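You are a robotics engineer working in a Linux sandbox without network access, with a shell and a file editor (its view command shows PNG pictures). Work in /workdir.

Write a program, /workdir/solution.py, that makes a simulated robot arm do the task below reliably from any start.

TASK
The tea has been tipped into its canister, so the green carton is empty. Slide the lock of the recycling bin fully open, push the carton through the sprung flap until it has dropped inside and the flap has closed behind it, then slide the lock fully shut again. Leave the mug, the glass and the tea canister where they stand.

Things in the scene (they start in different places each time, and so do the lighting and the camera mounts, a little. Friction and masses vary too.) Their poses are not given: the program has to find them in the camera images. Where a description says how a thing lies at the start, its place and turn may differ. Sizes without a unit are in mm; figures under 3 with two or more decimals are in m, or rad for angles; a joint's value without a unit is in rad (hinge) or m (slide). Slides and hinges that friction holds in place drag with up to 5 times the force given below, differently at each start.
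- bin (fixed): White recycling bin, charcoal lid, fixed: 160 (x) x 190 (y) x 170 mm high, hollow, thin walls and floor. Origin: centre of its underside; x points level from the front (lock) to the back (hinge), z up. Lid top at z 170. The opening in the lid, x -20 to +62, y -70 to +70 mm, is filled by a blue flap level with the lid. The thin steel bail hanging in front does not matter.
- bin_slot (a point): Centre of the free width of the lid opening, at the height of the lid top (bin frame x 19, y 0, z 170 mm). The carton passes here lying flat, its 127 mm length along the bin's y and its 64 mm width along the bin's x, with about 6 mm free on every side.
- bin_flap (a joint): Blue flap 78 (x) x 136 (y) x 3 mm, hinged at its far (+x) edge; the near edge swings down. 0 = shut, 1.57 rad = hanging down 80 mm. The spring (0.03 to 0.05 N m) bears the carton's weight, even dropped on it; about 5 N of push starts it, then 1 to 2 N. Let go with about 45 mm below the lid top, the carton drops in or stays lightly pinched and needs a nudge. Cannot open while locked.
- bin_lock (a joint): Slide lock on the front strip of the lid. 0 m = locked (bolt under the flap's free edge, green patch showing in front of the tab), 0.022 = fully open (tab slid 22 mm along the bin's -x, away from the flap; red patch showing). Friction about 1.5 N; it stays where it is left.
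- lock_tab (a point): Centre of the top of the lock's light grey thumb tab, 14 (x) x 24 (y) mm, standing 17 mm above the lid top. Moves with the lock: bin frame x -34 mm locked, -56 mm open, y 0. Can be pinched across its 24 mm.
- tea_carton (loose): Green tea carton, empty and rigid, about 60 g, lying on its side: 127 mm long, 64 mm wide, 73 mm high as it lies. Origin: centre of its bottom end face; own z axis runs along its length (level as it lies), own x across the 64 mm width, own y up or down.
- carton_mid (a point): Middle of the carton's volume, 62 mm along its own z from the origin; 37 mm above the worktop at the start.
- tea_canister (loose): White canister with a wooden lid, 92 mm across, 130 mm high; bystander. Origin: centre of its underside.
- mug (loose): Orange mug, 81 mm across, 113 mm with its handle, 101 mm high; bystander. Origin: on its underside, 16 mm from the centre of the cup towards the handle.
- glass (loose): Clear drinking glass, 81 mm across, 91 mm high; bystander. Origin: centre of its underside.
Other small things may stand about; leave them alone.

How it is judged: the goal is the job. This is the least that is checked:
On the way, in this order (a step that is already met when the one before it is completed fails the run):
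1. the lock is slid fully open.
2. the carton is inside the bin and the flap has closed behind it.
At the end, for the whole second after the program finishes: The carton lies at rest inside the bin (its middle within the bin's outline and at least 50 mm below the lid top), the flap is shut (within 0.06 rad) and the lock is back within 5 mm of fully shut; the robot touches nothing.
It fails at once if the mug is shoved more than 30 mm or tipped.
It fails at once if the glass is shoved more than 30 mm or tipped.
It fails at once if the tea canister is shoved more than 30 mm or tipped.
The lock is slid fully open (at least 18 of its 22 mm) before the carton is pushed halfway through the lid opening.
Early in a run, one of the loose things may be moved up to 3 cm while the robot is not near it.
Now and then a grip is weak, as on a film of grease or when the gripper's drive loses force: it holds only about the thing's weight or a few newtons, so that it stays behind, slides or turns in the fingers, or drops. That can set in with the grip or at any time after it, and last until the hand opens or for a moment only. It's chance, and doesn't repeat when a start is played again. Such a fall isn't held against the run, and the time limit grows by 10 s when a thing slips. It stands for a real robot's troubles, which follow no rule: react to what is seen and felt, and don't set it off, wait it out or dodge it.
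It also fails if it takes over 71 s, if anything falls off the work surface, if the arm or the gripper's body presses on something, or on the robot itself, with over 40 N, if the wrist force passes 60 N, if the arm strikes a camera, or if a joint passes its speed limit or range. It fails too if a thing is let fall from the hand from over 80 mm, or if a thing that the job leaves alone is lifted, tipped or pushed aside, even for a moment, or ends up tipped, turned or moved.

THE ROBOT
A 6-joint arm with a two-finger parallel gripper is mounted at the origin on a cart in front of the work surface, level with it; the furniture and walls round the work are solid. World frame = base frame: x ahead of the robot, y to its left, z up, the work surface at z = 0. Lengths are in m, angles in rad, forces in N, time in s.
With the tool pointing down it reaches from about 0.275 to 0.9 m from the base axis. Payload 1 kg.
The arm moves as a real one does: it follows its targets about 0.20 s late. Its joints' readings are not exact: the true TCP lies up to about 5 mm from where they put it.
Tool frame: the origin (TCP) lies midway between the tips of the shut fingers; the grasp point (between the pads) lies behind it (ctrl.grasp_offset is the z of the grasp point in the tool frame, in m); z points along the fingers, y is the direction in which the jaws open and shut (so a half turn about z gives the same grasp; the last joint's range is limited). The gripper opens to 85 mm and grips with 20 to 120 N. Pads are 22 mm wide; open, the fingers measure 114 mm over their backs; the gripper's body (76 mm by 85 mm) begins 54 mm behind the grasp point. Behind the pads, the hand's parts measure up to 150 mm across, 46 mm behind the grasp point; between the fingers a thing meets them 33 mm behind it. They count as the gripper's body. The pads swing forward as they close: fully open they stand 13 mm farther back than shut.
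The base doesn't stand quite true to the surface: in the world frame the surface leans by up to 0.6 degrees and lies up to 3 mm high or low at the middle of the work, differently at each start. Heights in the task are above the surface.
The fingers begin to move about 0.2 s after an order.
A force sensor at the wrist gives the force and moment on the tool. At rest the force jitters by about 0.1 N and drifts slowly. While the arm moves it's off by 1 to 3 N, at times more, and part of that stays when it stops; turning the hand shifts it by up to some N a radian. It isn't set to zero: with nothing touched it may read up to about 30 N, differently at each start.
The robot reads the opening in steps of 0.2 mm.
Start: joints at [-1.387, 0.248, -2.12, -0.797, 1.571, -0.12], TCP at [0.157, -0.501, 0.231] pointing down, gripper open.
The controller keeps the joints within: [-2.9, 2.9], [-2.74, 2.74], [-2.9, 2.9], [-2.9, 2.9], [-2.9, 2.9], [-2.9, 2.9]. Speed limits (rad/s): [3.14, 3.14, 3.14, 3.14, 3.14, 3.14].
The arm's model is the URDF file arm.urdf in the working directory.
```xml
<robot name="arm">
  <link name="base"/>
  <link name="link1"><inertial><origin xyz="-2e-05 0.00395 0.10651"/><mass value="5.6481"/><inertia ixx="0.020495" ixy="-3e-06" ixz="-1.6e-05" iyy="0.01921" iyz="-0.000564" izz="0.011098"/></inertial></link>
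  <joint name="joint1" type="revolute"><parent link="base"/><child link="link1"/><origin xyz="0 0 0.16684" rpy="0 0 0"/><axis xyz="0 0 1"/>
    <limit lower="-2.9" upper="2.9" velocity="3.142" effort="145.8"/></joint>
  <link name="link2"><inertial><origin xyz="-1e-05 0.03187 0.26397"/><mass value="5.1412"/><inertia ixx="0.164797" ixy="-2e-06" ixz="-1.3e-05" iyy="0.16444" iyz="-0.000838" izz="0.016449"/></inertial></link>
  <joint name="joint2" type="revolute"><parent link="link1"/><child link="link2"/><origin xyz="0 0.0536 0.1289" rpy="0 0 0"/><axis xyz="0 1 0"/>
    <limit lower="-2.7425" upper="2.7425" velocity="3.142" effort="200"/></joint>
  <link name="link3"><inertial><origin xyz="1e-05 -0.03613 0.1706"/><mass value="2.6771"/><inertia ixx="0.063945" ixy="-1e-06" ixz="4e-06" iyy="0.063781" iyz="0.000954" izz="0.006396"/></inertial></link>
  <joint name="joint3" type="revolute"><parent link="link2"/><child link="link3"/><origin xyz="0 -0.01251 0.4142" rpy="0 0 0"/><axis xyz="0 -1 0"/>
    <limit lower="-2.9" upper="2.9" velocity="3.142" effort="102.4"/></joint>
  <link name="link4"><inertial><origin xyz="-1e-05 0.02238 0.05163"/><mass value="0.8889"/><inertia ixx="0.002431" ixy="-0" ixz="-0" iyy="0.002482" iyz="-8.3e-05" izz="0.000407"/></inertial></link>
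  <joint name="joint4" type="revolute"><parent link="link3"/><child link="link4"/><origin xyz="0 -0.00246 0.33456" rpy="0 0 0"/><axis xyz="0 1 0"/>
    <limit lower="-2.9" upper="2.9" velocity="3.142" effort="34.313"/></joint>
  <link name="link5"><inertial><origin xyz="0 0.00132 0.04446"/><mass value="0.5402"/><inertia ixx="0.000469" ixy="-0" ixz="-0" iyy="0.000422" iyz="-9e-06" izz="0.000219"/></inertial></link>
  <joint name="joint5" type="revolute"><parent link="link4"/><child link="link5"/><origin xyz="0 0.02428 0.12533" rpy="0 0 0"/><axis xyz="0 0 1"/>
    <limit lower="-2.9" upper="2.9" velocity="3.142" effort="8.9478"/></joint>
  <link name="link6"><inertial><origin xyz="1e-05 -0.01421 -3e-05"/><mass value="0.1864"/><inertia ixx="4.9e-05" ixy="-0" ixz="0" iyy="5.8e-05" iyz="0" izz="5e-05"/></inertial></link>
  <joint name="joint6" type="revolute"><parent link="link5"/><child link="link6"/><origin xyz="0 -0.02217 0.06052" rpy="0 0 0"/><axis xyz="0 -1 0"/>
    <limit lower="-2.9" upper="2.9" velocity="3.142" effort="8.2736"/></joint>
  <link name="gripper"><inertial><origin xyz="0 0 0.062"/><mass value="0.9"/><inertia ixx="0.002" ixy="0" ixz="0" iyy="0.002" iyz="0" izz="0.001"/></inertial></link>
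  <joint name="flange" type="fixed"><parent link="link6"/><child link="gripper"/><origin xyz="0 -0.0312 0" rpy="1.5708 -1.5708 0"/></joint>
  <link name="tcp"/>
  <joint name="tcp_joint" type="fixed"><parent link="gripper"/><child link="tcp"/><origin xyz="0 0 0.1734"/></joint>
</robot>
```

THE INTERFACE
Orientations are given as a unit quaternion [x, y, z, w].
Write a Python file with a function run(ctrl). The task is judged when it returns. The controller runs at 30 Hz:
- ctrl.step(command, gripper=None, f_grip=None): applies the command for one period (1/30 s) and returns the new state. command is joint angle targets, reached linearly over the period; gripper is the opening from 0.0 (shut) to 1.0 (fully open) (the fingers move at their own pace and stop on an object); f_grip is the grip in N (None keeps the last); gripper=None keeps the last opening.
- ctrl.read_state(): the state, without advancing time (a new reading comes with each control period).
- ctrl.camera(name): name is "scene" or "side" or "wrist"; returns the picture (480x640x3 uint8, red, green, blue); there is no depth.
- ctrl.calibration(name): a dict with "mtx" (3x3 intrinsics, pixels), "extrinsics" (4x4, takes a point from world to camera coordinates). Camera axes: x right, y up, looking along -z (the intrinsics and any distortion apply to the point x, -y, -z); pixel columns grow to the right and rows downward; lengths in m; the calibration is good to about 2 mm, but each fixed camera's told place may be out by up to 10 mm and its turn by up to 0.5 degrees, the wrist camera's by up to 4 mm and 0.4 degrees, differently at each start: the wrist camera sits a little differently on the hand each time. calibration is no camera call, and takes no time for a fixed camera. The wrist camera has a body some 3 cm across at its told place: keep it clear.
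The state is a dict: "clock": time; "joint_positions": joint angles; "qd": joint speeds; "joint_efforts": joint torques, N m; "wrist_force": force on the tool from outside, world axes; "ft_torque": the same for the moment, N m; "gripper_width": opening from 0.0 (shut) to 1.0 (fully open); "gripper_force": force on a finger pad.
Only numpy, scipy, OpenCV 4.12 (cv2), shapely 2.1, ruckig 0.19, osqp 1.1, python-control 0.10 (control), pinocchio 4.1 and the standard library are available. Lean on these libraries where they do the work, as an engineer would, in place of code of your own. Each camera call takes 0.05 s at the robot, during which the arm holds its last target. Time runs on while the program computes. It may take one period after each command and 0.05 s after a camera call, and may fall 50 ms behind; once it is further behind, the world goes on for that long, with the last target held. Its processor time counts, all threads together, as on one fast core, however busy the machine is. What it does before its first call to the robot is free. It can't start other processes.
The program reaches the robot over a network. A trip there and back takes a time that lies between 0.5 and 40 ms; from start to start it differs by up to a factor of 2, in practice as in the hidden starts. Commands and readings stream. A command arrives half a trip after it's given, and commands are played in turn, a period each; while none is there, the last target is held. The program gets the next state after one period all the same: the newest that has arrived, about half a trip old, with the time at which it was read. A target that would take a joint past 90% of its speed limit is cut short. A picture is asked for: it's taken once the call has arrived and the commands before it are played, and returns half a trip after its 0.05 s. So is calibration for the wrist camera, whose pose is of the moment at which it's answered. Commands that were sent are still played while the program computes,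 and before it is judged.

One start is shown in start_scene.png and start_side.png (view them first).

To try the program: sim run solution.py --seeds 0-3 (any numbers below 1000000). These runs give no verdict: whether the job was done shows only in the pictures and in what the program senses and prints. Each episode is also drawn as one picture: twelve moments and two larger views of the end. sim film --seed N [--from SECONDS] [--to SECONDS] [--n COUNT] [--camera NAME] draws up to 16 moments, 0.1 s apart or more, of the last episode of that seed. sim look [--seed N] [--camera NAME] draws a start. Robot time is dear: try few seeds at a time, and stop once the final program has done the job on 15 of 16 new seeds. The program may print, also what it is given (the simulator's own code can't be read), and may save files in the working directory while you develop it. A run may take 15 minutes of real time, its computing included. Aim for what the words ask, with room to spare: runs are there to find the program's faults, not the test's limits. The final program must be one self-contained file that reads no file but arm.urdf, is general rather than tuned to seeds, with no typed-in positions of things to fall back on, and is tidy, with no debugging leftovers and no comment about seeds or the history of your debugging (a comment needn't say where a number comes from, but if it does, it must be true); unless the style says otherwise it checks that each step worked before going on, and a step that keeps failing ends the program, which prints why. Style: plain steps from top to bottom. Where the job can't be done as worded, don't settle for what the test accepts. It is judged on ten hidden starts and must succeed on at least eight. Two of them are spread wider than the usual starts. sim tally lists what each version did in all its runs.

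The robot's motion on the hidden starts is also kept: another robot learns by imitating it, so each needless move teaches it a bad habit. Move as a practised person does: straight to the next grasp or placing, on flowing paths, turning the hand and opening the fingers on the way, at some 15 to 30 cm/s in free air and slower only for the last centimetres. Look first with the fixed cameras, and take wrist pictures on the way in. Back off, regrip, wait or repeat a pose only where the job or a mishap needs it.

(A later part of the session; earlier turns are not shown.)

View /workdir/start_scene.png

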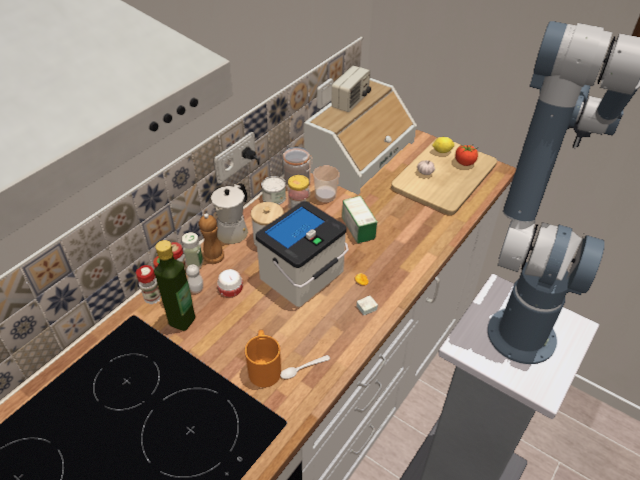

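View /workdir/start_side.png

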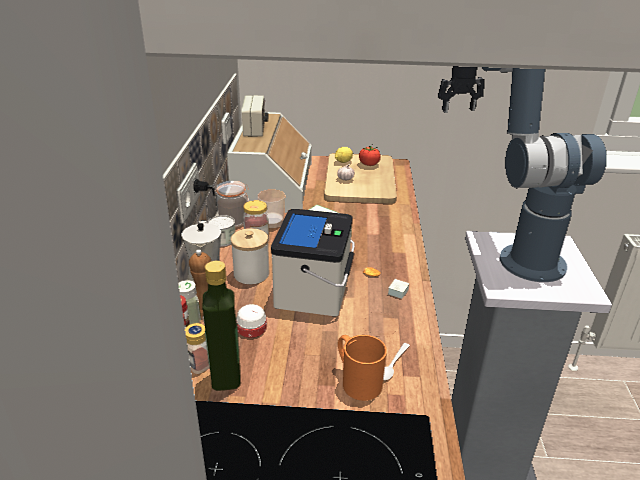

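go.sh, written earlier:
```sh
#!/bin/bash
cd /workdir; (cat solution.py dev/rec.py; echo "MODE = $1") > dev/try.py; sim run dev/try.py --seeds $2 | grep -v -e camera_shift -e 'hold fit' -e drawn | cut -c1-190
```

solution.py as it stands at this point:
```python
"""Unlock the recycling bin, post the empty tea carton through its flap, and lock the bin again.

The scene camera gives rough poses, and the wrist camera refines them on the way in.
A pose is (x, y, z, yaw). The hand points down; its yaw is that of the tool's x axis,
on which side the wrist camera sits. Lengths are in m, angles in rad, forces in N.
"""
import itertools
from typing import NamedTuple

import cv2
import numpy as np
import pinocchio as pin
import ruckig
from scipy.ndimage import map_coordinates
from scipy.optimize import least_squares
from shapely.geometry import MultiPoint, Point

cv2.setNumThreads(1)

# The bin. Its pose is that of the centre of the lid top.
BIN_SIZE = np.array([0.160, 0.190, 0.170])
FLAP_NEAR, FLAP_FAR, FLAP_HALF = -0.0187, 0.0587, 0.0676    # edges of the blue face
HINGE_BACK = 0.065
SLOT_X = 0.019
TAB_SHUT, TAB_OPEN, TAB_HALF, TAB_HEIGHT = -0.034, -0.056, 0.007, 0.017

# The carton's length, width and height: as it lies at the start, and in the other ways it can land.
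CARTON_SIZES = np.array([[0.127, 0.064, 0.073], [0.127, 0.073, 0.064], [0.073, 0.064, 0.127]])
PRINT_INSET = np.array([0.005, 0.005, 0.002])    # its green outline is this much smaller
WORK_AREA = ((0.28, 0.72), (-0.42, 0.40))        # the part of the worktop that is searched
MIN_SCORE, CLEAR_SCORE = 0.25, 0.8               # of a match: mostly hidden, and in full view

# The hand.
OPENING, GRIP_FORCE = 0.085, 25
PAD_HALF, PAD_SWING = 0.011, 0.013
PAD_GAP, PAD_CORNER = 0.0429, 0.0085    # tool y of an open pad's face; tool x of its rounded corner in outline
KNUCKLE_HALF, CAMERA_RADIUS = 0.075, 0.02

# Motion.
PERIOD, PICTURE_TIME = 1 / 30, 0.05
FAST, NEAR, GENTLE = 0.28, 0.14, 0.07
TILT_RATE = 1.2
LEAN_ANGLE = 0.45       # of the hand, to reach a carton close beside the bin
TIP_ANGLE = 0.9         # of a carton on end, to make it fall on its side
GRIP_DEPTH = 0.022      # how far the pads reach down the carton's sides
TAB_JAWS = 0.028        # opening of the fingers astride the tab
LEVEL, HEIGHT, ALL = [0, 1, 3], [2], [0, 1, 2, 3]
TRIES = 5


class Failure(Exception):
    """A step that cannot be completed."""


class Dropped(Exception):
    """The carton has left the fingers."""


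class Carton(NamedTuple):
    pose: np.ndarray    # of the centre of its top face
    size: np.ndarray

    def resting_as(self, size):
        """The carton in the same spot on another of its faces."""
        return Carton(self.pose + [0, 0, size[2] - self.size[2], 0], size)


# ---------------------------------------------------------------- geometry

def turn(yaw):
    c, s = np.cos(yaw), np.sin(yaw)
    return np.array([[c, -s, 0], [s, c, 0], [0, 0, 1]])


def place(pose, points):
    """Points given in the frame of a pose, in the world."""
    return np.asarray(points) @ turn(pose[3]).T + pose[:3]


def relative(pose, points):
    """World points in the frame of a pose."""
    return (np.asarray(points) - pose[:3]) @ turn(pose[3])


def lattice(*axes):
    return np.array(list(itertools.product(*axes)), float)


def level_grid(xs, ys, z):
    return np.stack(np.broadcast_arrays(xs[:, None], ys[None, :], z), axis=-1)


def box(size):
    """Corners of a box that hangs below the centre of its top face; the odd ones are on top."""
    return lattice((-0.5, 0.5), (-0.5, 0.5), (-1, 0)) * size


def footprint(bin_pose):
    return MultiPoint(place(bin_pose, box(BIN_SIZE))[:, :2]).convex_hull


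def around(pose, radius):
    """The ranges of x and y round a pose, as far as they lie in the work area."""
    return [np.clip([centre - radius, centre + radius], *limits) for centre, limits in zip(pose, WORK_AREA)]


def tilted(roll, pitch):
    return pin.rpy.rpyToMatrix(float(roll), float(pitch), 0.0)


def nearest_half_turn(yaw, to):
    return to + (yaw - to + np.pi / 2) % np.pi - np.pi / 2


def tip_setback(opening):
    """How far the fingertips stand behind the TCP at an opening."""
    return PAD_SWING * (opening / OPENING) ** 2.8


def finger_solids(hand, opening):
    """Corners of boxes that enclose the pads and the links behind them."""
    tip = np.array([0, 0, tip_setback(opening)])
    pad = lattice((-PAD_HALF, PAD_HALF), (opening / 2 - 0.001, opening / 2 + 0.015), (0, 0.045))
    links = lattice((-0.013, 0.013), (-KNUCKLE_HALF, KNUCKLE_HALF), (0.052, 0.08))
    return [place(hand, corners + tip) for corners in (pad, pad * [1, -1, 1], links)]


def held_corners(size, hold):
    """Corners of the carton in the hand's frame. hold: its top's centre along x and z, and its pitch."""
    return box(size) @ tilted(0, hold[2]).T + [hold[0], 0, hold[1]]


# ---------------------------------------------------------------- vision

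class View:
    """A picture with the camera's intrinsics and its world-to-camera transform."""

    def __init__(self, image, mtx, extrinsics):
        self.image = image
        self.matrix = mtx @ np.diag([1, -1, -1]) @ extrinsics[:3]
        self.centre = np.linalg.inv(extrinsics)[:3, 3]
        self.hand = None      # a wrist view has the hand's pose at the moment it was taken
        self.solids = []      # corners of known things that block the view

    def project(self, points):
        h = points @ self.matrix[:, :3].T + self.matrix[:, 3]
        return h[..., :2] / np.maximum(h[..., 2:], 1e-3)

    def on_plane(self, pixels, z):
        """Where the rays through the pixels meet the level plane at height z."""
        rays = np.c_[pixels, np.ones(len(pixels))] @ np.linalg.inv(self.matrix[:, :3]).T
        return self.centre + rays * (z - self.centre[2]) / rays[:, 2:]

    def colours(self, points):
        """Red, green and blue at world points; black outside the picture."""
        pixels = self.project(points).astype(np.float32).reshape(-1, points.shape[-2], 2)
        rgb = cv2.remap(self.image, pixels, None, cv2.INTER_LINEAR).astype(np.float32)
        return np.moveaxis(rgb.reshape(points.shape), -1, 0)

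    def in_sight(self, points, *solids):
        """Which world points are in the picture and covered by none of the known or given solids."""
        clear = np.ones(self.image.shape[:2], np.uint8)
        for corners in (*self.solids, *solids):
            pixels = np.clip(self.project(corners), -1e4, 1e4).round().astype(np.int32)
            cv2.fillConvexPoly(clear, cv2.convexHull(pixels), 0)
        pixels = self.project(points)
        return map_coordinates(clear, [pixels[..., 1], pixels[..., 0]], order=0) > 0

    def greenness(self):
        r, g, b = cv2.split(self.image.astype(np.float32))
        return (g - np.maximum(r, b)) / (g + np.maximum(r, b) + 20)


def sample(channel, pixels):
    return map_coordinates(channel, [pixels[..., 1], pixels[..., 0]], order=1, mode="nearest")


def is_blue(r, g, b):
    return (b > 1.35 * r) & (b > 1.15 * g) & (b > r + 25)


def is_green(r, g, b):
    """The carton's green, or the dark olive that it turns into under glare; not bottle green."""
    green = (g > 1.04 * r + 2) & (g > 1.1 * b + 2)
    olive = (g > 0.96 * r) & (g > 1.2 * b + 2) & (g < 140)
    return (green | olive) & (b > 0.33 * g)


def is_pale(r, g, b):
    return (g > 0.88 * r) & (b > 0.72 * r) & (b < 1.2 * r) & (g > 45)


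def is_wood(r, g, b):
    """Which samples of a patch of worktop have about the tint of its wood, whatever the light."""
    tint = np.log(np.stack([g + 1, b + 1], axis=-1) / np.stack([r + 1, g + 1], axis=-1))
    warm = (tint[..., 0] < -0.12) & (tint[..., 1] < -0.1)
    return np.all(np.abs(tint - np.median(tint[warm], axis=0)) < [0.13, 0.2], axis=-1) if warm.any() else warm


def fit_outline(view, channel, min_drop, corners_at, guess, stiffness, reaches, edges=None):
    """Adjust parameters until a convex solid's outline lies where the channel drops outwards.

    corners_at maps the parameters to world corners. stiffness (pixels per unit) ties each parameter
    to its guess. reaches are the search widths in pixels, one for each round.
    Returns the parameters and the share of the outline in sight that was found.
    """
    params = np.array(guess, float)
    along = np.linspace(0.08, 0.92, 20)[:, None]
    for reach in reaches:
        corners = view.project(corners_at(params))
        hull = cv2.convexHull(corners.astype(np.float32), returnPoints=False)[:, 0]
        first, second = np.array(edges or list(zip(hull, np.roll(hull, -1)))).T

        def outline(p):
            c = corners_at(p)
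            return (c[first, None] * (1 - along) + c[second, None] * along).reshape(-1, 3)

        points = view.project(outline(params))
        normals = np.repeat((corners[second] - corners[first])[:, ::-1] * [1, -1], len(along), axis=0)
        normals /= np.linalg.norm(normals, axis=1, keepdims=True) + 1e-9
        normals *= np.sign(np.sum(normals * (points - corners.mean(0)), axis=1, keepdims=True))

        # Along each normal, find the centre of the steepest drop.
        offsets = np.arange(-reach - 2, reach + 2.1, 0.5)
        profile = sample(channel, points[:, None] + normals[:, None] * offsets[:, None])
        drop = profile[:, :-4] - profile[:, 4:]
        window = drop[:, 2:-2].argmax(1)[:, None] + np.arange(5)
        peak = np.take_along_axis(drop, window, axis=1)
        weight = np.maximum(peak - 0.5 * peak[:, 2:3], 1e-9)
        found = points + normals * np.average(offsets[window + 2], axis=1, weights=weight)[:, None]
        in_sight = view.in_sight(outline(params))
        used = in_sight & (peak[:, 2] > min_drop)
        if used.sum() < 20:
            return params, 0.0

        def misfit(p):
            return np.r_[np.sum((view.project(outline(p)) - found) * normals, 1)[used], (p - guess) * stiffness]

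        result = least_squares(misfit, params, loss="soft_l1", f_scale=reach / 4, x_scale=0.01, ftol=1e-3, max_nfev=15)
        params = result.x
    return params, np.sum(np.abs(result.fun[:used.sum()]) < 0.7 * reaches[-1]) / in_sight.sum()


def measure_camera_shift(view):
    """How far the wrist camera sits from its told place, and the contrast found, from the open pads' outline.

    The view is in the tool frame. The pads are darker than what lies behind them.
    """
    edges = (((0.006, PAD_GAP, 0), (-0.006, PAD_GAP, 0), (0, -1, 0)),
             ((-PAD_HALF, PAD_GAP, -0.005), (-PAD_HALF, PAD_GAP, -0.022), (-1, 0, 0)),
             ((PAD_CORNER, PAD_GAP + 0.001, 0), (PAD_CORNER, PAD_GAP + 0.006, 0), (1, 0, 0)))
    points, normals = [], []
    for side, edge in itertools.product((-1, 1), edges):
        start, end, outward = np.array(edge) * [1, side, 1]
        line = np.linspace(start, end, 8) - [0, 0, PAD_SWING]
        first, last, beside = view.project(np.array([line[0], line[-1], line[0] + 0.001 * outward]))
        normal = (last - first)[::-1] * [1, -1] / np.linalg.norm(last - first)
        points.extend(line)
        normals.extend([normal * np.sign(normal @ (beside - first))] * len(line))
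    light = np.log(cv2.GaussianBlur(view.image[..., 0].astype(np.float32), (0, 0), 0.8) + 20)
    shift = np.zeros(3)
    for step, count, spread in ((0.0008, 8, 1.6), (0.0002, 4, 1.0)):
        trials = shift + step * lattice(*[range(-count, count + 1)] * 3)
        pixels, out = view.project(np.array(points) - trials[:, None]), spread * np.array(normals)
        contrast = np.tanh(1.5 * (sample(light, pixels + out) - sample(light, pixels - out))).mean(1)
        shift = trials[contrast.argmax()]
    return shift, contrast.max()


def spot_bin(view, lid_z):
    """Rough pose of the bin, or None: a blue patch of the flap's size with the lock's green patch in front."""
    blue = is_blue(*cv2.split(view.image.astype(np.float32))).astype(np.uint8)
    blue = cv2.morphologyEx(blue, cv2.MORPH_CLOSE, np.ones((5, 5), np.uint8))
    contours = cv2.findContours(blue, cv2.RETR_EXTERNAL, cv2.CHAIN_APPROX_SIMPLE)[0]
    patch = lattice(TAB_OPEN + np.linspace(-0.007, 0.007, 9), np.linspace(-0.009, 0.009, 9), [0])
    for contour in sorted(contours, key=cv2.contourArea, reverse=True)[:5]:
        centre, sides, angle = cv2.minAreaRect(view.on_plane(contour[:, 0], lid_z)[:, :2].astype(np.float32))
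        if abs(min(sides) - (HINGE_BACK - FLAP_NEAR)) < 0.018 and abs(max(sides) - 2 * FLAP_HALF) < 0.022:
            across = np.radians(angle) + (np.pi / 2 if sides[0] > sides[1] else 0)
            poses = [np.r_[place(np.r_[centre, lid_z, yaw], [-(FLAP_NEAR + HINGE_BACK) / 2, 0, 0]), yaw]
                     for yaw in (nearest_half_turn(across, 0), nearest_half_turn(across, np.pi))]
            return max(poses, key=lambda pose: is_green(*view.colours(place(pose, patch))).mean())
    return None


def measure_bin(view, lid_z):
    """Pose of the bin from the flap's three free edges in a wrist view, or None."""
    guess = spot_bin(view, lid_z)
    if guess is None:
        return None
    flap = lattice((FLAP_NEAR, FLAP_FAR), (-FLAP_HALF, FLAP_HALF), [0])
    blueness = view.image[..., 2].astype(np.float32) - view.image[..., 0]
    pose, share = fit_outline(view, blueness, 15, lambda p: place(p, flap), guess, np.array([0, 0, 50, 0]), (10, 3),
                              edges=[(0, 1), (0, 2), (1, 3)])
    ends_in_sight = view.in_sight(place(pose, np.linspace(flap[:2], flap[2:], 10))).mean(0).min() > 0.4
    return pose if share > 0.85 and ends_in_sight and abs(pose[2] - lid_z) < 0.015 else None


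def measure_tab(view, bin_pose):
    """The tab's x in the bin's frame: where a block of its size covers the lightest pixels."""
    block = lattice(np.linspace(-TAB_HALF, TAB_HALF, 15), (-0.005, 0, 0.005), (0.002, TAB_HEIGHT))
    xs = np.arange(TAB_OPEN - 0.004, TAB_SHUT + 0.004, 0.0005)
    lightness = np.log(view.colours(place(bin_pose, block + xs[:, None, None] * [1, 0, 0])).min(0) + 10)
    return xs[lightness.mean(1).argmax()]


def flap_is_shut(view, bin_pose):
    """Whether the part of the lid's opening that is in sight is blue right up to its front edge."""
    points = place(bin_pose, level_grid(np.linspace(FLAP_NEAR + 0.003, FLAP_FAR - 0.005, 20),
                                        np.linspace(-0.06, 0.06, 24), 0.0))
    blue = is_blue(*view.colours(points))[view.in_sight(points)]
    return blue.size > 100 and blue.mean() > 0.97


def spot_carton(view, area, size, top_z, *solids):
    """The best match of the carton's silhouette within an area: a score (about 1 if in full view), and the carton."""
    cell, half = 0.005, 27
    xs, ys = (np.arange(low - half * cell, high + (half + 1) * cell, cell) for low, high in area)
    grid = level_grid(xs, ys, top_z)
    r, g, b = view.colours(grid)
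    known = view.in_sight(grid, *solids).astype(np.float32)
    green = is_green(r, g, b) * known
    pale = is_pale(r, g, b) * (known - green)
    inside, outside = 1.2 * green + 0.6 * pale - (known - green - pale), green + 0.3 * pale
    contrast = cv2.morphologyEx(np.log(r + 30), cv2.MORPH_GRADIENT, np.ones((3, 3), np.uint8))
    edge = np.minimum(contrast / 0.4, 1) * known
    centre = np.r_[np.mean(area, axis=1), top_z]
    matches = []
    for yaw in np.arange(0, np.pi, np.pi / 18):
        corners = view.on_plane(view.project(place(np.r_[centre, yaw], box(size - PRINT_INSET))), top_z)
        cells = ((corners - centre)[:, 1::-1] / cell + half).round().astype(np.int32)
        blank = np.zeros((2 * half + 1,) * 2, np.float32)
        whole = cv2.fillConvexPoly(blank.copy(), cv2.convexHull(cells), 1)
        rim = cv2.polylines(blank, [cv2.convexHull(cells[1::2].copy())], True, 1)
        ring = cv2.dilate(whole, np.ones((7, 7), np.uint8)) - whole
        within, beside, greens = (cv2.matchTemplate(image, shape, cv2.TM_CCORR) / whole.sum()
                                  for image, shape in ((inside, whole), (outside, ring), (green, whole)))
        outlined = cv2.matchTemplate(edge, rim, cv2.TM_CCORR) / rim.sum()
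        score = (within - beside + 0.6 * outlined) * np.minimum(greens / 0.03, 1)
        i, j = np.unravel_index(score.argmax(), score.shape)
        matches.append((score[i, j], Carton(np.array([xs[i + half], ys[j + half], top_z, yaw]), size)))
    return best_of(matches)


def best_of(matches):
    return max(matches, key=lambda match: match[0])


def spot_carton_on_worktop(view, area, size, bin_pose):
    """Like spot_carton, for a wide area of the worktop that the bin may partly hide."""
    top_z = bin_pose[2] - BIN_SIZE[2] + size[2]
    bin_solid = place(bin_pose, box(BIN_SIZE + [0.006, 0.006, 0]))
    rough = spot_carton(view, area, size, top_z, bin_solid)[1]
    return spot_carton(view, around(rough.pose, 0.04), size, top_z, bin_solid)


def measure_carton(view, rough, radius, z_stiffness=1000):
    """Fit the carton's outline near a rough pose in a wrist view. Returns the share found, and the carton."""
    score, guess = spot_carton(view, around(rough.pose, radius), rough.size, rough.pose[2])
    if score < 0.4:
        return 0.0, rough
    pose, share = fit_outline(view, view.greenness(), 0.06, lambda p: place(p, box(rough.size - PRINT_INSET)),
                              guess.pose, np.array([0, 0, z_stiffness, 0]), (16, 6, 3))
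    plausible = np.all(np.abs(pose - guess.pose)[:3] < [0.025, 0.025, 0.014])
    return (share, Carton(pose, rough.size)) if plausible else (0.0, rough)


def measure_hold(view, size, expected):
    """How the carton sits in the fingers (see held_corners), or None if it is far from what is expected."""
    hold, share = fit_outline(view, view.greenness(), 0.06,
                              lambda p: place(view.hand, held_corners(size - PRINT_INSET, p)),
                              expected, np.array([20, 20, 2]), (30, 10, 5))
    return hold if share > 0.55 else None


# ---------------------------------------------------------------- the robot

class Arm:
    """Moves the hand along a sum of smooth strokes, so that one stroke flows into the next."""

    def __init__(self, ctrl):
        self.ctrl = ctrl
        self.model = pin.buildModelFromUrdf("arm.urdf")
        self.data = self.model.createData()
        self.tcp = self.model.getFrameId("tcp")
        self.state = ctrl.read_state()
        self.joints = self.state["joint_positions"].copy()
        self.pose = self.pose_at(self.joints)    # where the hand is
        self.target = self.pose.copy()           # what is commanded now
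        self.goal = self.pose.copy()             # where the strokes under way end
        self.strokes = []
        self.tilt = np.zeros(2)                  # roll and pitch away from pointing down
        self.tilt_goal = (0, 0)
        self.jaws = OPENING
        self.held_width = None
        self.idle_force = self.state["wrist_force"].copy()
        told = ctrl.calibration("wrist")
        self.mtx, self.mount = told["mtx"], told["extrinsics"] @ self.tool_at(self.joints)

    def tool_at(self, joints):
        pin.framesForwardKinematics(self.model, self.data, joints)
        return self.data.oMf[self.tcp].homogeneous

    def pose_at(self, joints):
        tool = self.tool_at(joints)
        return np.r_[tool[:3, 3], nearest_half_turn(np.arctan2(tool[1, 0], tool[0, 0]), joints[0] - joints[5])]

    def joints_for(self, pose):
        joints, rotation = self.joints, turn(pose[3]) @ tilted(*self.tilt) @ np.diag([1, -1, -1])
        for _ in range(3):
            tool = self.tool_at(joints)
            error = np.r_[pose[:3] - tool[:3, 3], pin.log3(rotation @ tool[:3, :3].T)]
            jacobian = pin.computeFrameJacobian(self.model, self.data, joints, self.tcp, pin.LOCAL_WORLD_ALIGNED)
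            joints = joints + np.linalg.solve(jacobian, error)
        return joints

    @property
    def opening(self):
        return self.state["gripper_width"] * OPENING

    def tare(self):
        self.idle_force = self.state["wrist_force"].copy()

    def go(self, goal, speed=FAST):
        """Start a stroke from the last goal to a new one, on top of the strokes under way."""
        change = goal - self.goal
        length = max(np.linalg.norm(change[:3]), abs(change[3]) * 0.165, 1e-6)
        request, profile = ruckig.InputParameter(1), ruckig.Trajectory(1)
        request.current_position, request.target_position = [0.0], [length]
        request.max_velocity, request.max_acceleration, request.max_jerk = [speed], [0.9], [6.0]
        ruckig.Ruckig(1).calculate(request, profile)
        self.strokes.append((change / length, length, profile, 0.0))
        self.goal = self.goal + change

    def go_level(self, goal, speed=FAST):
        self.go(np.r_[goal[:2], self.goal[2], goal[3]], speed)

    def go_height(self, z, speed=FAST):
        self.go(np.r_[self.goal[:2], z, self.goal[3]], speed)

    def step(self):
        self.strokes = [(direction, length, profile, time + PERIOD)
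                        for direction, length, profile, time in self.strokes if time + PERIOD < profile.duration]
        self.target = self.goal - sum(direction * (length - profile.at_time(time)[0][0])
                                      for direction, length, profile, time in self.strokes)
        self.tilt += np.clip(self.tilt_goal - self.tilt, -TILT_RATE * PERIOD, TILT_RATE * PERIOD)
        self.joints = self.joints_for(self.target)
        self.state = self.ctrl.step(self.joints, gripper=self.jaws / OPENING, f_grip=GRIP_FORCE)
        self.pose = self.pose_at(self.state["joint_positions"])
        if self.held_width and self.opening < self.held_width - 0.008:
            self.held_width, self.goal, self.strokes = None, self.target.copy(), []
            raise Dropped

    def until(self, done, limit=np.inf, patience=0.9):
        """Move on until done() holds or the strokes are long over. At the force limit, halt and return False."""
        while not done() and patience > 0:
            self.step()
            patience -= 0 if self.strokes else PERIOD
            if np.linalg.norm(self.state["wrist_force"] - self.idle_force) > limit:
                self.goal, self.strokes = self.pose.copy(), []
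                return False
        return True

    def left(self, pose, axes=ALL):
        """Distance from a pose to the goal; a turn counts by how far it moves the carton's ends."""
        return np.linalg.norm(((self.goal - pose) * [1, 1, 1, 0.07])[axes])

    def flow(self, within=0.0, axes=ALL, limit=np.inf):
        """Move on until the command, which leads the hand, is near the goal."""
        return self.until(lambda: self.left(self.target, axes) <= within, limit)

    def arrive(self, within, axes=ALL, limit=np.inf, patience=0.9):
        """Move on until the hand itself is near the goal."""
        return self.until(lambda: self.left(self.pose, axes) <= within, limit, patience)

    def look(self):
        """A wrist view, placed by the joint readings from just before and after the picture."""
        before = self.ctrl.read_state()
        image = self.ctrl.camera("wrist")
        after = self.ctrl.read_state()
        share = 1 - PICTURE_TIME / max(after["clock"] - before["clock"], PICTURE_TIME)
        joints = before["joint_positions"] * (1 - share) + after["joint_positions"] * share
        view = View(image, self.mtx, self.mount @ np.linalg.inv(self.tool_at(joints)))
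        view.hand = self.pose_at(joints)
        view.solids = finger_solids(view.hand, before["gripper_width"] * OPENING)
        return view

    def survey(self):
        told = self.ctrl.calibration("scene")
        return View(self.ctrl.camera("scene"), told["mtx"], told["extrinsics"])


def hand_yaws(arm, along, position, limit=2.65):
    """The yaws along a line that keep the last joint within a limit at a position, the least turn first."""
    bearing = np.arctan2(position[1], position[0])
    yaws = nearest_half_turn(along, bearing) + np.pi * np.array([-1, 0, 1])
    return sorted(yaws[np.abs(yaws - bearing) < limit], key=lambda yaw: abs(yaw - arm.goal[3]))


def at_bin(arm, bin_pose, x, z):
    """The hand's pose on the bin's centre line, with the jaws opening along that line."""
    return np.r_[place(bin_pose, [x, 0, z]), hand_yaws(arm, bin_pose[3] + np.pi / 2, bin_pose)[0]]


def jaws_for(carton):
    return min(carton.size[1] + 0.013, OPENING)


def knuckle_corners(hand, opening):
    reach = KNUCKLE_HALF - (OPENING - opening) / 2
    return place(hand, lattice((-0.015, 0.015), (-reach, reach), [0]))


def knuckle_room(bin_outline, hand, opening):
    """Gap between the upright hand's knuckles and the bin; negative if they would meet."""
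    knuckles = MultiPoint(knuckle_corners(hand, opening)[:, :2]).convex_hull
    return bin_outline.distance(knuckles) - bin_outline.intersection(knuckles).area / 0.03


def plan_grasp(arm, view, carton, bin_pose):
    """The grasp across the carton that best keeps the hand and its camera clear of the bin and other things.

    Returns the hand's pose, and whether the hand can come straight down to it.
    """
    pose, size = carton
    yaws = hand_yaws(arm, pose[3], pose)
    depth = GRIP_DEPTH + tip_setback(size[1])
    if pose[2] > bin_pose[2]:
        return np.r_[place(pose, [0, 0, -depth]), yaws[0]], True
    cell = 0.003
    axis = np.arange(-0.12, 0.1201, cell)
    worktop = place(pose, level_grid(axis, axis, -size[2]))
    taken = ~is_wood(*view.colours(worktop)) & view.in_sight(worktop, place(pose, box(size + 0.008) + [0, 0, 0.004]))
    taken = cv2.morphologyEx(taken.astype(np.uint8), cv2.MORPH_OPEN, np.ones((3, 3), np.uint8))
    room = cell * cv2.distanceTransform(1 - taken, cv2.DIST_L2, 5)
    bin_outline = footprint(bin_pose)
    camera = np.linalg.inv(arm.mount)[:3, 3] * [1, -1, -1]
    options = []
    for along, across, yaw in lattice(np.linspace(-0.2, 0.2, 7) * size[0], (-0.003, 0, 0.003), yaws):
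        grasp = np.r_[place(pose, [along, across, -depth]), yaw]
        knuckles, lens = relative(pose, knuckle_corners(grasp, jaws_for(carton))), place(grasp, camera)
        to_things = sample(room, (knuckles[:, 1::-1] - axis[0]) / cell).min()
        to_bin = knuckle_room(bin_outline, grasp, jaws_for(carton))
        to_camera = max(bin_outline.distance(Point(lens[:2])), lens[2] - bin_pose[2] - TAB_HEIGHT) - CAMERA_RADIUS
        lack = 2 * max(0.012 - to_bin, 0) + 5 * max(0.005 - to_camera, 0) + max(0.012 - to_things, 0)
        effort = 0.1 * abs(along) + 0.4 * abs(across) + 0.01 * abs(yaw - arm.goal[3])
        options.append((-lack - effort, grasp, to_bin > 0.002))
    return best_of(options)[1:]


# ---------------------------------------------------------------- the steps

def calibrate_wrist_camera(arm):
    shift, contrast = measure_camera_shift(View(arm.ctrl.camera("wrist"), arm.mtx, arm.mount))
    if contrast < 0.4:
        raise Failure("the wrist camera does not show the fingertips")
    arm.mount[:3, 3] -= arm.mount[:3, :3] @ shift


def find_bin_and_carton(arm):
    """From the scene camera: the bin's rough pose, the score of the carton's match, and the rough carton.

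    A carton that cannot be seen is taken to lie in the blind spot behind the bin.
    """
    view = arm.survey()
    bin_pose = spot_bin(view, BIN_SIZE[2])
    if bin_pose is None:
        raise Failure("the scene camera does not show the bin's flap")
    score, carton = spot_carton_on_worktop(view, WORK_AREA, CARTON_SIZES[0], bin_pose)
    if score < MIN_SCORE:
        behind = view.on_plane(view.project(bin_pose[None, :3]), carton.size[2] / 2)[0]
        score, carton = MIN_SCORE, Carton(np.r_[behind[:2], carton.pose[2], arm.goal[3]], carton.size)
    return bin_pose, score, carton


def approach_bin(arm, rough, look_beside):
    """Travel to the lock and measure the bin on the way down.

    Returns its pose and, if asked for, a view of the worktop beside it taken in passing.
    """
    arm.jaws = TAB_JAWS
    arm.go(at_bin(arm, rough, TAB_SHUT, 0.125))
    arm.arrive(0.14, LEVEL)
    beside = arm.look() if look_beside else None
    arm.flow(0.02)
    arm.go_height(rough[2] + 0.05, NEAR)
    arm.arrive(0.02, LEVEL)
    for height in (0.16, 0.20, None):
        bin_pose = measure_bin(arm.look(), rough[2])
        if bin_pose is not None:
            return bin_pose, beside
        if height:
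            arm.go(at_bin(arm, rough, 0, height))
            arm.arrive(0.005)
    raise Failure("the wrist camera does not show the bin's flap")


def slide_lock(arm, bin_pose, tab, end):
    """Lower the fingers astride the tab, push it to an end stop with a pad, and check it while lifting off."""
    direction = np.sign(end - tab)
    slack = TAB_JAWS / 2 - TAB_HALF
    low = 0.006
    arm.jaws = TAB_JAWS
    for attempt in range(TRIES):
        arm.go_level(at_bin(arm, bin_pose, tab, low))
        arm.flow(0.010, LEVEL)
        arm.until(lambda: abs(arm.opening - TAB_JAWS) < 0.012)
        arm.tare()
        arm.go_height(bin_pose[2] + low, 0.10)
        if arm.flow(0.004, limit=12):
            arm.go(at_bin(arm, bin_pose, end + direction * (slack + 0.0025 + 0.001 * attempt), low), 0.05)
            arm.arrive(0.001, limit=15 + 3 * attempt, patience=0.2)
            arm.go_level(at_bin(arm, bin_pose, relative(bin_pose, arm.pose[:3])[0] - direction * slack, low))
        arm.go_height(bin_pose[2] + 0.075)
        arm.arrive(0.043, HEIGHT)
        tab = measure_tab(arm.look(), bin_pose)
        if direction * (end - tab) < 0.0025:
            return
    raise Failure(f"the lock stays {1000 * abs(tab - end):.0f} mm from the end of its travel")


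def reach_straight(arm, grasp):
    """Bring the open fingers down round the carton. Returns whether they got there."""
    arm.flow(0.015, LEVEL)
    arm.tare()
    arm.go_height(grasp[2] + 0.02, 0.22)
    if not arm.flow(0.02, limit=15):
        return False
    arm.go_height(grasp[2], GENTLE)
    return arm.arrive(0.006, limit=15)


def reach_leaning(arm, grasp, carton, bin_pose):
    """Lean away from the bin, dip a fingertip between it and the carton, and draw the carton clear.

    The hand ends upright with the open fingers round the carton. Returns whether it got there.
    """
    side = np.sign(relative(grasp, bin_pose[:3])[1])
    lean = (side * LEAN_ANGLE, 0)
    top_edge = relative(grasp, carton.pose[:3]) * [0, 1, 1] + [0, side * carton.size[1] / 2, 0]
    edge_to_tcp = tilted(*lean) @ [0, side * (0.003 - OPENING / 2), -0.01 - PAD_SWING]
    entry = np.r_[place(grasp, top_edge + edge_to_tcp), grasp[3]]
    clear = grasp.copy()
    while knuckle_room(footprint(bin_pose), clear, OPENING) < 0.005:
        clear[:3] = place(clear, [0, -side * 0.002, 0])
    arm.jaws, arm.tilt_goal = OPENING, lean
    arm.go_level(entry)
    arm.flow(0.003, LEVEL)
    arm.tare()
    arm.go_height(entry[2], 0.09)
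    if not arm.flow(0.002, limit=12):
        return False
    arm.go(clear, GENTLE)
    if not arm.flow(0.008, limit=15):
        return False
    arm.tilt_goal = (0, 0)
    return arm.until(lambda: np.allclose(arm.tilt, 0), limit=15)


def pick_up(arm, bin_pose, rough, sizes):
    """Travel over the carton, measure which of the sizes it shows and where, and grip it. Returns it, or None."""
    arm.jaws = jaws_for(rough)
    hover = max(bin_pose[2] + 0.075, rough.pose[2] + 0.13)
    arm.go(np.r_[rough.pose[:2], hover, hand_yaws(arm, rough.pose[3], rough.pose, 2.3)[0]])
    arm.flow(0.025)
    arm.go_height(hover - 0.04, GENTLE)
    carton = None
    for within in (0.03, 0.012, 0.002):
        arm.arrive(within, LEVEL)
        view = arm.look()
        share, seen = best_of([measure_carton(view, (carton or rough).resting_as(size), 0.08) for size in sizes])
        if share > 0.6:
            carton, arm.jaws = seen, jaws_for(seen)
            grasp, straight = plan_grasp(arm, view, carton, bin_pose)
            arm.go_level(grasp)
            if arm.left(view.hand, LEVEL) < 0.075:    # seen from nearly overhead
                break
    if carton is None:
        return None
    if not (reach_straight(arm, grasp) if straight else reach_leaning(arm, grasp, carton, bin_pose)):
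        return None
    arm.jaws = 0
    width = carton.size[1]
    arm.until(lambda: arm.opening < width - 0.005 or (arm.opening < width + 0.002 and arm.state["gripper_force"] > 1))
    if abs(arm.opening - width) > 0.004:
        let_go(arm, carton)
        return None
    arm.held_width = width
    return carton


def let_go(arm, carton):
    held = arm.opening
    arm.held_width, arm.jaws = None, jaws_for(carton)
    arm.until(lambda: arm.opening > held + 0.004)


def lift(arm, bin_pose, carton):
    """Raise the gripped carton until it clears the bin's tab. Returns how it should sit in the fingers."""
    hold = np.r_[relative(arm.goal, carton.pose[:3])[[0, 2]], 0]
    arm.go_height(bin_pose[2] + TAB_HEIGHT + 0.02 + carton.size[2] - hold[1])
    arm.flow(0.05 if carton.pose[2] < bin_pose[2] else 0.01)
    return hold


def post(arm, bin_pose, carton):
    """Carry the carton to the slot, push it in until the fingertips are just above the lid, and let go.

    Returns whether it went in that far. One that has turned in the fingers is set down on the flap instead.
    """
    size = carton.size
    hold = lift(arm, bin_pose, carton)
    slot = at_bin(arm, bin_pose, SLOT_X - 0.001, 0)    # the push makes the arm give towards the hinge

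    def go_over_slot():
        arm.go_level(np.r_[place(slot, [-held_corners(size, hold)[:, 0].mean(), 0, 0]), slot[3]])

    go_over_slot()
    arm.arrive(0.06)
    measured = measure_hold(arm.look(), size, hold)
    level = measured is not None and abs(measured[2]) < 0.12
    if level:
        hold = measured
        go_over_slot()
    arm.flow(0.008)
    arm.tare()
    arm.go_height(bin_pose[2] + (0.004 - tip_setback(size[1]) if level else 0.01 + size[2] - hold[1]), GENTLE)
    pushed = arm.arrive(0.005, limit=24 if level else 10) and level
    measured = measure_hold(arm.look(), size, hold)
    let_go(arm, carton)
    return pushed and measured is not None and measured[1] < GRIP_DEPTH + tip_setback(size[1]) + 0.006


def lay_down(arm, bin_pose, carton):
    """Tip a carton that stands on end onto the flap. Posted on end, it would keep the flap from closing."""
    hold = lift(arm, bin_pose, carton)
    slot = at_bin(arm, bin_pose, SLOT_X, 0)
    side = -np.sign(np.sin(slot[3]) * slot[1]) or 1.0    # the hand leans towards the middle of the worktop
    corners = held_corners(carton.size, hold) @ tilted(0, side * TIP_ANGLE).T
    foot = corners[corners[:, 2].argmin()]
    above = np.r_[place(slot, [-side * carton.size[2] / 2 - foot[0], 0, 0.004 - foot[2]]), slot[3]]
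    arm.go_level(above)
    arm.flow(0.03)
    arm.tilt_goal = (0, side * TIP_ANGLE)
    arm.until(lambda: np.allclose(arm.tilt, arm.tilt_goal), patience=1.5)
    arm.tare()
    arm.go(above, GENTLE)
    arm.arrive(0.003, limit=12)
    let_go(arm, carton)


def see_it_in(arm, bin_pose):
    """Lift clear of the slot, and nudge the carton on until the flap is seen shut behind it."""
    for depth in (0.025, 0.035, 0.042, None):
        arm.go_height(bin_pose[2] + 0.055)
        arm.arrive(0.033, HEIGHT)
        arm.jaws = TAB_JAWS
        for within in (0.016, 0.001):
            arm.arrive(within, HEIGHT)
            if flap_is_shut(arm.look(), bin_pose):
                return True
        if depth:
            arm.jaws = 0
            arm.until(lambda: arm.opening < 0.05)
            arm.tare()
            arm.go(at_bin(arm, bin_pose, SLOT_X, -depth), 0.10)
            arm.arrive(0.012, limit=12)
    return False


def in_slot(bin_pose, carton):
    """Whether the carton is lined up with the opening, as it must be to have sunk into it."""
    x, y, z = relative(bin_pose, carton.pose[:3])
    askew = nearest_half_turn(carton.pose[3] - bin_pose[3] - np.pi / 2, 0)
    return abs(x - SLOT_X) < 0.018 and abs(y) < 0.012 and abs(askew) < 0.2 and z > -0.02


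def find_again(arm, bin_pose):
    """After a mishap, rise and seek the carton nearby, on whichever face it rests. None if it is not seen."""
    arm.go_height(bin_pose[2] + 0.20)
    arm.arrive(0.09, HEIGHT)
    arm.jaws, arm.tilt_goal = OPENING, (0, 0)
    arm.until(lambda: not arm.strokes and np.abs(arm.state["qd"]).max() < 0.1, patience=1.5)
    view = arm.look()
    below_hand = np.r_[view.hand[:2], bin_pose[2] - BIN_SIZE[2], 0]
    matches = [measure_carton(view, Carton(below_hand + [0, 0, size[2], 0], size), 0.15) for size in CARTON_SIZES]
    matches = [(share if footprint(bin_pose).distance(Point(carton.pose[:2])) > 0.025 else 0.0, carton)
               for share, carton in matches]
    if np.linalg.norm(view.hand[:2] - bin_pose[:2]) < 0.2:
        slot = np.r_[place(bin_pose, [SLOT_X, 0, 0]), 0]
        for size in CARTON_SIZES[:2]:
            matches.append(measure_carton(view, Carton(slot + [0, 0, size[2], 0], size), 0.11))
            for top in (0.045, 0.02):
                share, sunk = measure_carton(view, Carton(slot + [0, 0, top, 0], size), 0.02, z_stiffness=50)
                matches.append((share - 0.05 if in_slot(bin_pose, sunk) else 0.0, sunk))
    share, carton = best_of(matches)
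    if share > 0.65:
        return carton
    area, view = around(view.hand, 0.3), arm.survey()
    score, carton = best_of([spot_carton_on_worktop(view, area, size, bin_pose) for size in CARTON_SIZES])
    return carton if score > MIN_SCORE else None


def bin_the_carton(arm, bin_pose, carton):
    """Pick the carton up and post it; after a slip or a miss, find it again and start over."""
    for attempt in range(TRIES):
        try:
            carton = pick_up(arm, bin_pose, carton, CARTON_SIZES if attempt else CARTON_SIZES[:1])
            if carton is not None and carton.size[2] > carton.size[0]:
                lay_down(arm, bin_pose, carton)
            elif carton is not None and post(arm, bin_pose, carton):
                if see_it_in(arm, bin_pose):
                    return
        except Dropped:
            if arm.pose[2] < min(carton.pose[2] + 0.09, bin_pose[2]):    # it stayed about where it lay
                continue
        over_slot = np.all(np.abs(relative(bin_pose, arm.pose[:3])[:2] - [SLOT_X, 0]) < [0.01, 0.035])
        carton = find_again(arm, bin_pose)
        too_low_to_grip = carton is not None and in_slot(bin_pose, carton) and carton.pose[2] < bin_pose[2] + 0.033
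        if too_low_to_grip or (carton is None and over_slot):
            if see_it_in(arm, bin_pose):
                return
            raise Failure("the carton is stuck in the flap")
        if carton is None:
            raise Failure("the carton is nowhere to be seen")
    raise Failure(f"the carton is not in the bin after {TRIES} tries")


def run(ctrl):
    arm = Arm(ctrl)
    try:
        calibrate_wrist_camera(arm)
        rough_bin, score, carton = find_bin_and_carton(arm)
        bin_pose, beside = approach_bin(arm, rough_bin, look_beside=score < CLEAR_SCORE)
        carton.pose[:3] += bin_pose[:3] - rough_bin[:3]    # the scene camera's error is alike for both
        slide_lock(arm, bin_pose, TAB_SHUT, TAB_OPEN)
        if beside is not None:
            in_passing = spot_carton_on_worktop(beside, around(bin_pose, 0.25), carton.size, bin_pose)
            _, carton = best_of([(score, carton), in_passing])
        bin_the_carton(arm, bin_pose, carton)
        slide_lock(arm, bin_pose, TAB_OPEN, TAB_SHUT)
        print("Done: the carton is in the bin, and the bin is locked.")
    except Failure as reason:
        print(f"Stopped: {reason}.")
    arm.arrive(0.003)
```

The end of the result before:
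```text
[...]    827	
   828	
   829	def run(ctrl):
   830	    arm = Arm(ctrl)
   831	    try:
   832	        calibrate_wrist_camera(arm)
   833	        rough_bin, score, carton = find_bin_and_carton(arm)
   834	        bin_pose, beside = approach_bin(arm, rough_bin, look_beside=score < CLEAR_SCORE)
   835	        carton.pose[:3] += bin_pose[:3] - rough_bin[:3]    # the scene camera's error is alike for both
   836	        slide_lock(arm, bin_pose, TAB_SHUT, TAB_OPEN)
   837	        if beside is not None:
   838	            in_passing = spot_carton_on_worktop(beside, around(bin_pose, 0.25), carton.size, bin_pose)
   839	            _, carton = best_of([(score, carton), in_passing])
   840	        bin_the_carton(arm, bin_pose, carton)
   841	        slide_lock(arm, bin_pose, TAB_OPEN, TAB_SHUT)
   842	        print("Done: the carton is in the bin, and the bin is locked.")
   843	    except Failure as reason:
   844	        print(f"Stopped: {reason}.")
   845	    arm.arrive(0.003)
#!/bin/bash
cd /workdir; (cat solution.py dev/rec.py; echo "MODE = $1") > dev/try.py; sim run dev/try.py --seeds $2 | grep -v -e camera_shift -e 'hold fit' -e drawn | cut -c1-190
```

```bash
cd /workdir && python3 - <<'E'
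s=open('solution.py').read()
s=s.replace("""    arm.go(clear, GENTLE)
    if not arm.flow(0.008, limit=15):
        return False
    arm.tilt_goal = (0, 0)
    return arm.until(lambda: np.allclose(arm.tilt, 0), limit=15)
""","""    arm.go_level(clear, GENTLE)
    if not arm.flow(0.003, limit=15):
        return False
    arm.tilt_goal = (0, 0)
    arm.go_height(grasp[2], GENTLE)
    return arm.until(lambda: np.allclose(arm.tilt, 0), limit=15)
""").replace("-0.01 - PAD_SWING]","-0.012 - PAD_SWING]")
open('solution.py','w').write(s)
E
dev/go.sh None 49,1006; dev/go.sh "'upright'" 16
```

```text
seed 49: ran (24.07 s, 0.57 s of it while the program computed)
  peaks (forces smoothed over 0.04 s; joint_speed as a share of its limit): {'wrist_N': 28.29, 'joint_speed': 0.63}
  printed:
     0.22 spot_carton_on_worktop (np.float32(0.47943848), Carton(pose=([ 0.555 , -0.07  ,  0.073 ,  0.1745]), size=([0.127, 0.064, 0.073])))
     0.22 find_bin_and_carton (([0.5665, 0.1047, 0.17  , 0.1236]), np.float32(0.47943848), Carton(pose=([ 0.555 , -0.07  ,  0.073 ,  0.1745]), size=([0.127, 0.064, 0.073])))
     3.29 measure_bin [0.5714 0.0896 0.1715 0.1111]
     5.64 measure_tab -0.057499999999999996
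     5.69 spot_carton_on_worktop (np.float32(1.0275443), Carton(pose=([ 0.5614, -0.0704,  0.0745,  0.1745]), size=([0.127, 0.064, 0.073])))
     7.06 measure_carton ((0.85), Carton(pose=([ 0.5622, -0.0698,  0.0767,  0.1703]), size=([0.127, 0.064, 0.073])))
     7.06 plan_grasp (([ 0.5377, -0.077 ,  0.0488,  0.1703]), False)
    10.29 reach_leaning True
    12.57 measure_hold [0.0298 0.0156 0.1422]
    13.33 measure_hold None
    13.60 post False
    14.87 measure_carton ((1.0), Carton(pose=([0.5876, 0.0913, 0.2448, 1.7474]), size=([0.127, 0.064, 0.073])))
    15.03 measure_carton ((0.75), Carton(pose=([0.5897, 0.0932, 0.205 , 1.7466]), size=([0.127, 0.073, 0.064])))
    15.03 find_again Carton(pose=([0.5876, 0.0913, 0.2448, 1.7474]), size=([0.127, 0.064, 0.073]))
    15.18 measure_carton ((1.0), Carton(pose=([0.5876, 0.0913, 0.2448, 1.7475]), size=([0.127, 0.064, 0.073])))
    15.30 plan_grasp (([0.5876, 0.0913, 0.2169, 1.7475]), True)
    17.35 measure_hold [-0.      0.022  -0.0363]
    18.88 measure_hold [ 0.0006  0.0223 -0.0261]
    19.14 post True
    19.82 flap_is_shut True
    22.44 measure_tab -0.035999999999999976
    Done: the carton is in the bin, and the bin is locked.
    data/r_22655852.pkl
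seed 1006: ran (19.37 s, 0.11 s of it while the program computed)
  peaks (forces smoothed over 0.04 s; joint_speed as a share of its limit): {'wrist_N': 20.98, 'joint_speed': 0.64}
  printed:
     0.17 spot_carton_on_worktop (np.float32(0.1948083), Carton(pose=([ 0.58  , -0.09  ,  0.073 ,  2.9671]), size=([0.127, 0.064, 0.073])))
     0.17 find_bin_and_carton (([ 0.5675,  0.0762,  0.17  , -0.2426]), 0.25, Carton(pose=([ 0.6577, -0.048 ,  0.073 , -1.2669]), size=([0.127, 0.064, 0.073])))
     3.17 measure_bin [ 0.5715  0.0661  0.1705 -0.2486]
     5.46 measure_tab -0.056499999999999995
     5.51 spot_carton_on_worktop (np.float32(1.0933993), Carton(pose=([ 0.5665, -0.0889,  0.0735,  2.9671]), size=([0.127, 0.064, 0.073])))
     6.87 measure_carton ((1.0), Carton(pose=([ 0.5687, -0.0835,  0.0736,  2.8953]), size=([0.127, 0.064, 0.073])))
     6.87 plan_grasp (([ 0.568 , -0.0864,  0.0457, -0.2463]), False)
    10.20 reach_leaning True
    12.52 measure_hold [ 0.0006  0.0252 -0.0484]
    14.07 measure_hold [ 0.001   0.0258 -0.0394]
    14.33 post True
    15.03 flap_is_shut True
    17.71 measure_tab -0.033499999999999974
    Done: the carton is in the bin, and the bin is locked.
    data/r_22630467.pkl
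2 run
seed 16: stopped at 37.76 s: the force at the wrist passed 60 N (37.76 s, 1.43 s of it while the program computed)
  peaks (forces smoothed over 0.04 s; joint_speed as a share of its limit): {'wrist_N': 60.89, 'joint_speed': 0.6}
  printed:
     0.11 spot_carton_on_worktop (np.float32(1.1660389), Carton(pose=([ 0.52  , -0.1   ,  0.073 ,  1.3963]), size=([0.127, 0.064, 0.073])))
     0.11 find_bin_and_carton (([0.5054, 0.2232, 0.17  , 0.2064]), np.float32(1.1660389), Carton(pose=([ 0.52  , -0.1   ,  0.073 ,  1.3963]), size=([0.127, 0.064, 0.073])))
     3.39 measure_bin [0.5123 0.2058 0.1723 0.1926]
     5.71 measure_tab -0.055999999999999994
     7.27 measure_carton ((1.0), Carton(pose=([ 0.5221, -0.1433,  0.0795,  1.3812]), size=([0.127, 0.064, 0.073])))
     7.27 plan_grasp (([ 0.5221, -0.1433,  0.0516, -1.7604]), True)
    stood up
    18.48 measure_carton ((1.0), Carton(pose=([ 0.4489, -0.0971,  0.1314,  1.371 ]), size=([0.073, 0.064, 0.127])))
    18.48 find_again Carton(pose=([ 0.4489, -0.0971,  0.1314,  1.371 ]), size=([0.073, 0.064, 0.127]))
    19.22 measure_carton ((1.0), Carton(pose=([ 0.449 , -0.0969,  0.1316,  1.3694]), size=([0.073, 0.064, 0.127])))
    19.22 plan_grasp (([ 0.449 , -0.0969,  0.1038,  1.3694]), True)
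    24.72 lay_down None
    26.65 find_again Carton(pose=([0.5176, 0.2016, 0.2296, 1.7658]), size=([0.127, 0.073, 0.064]))
    27.45 plan_grasp (([0.5171, 0.2017, 0.1956, 1.766 ]), True)
    30.79 find_again Carton(pose=([0.5165, 0.2018, 0.2288, 1.7712]), size=([0.127, 0.073, 0.064]))
    30.97 plan_grasp (([0.5165, 0.2018, 0.1969, 1.768 ]), True)
    34.33 measure_carton ((0.7166666666666667), Carton(pose=([0.5166, 0.2017, 0.2249, 1.7689]), size=([0.127, 0.073, 0.064])))
    34.33 find_again Carton(pose=([0.5166, 0.2017, 0.2249, 1.7689]), size=([0.127, 0.073, 0.064]))
    34.49 plan_grasp (([0.5167, 0.2017, 0.1943, 1.7673]), True)
    36.51 measure_hold [-0.0008  0.0131 -0.0033]
    37.69 measure_hold [-0.0007  0.013  -0.0004]
1 run
```

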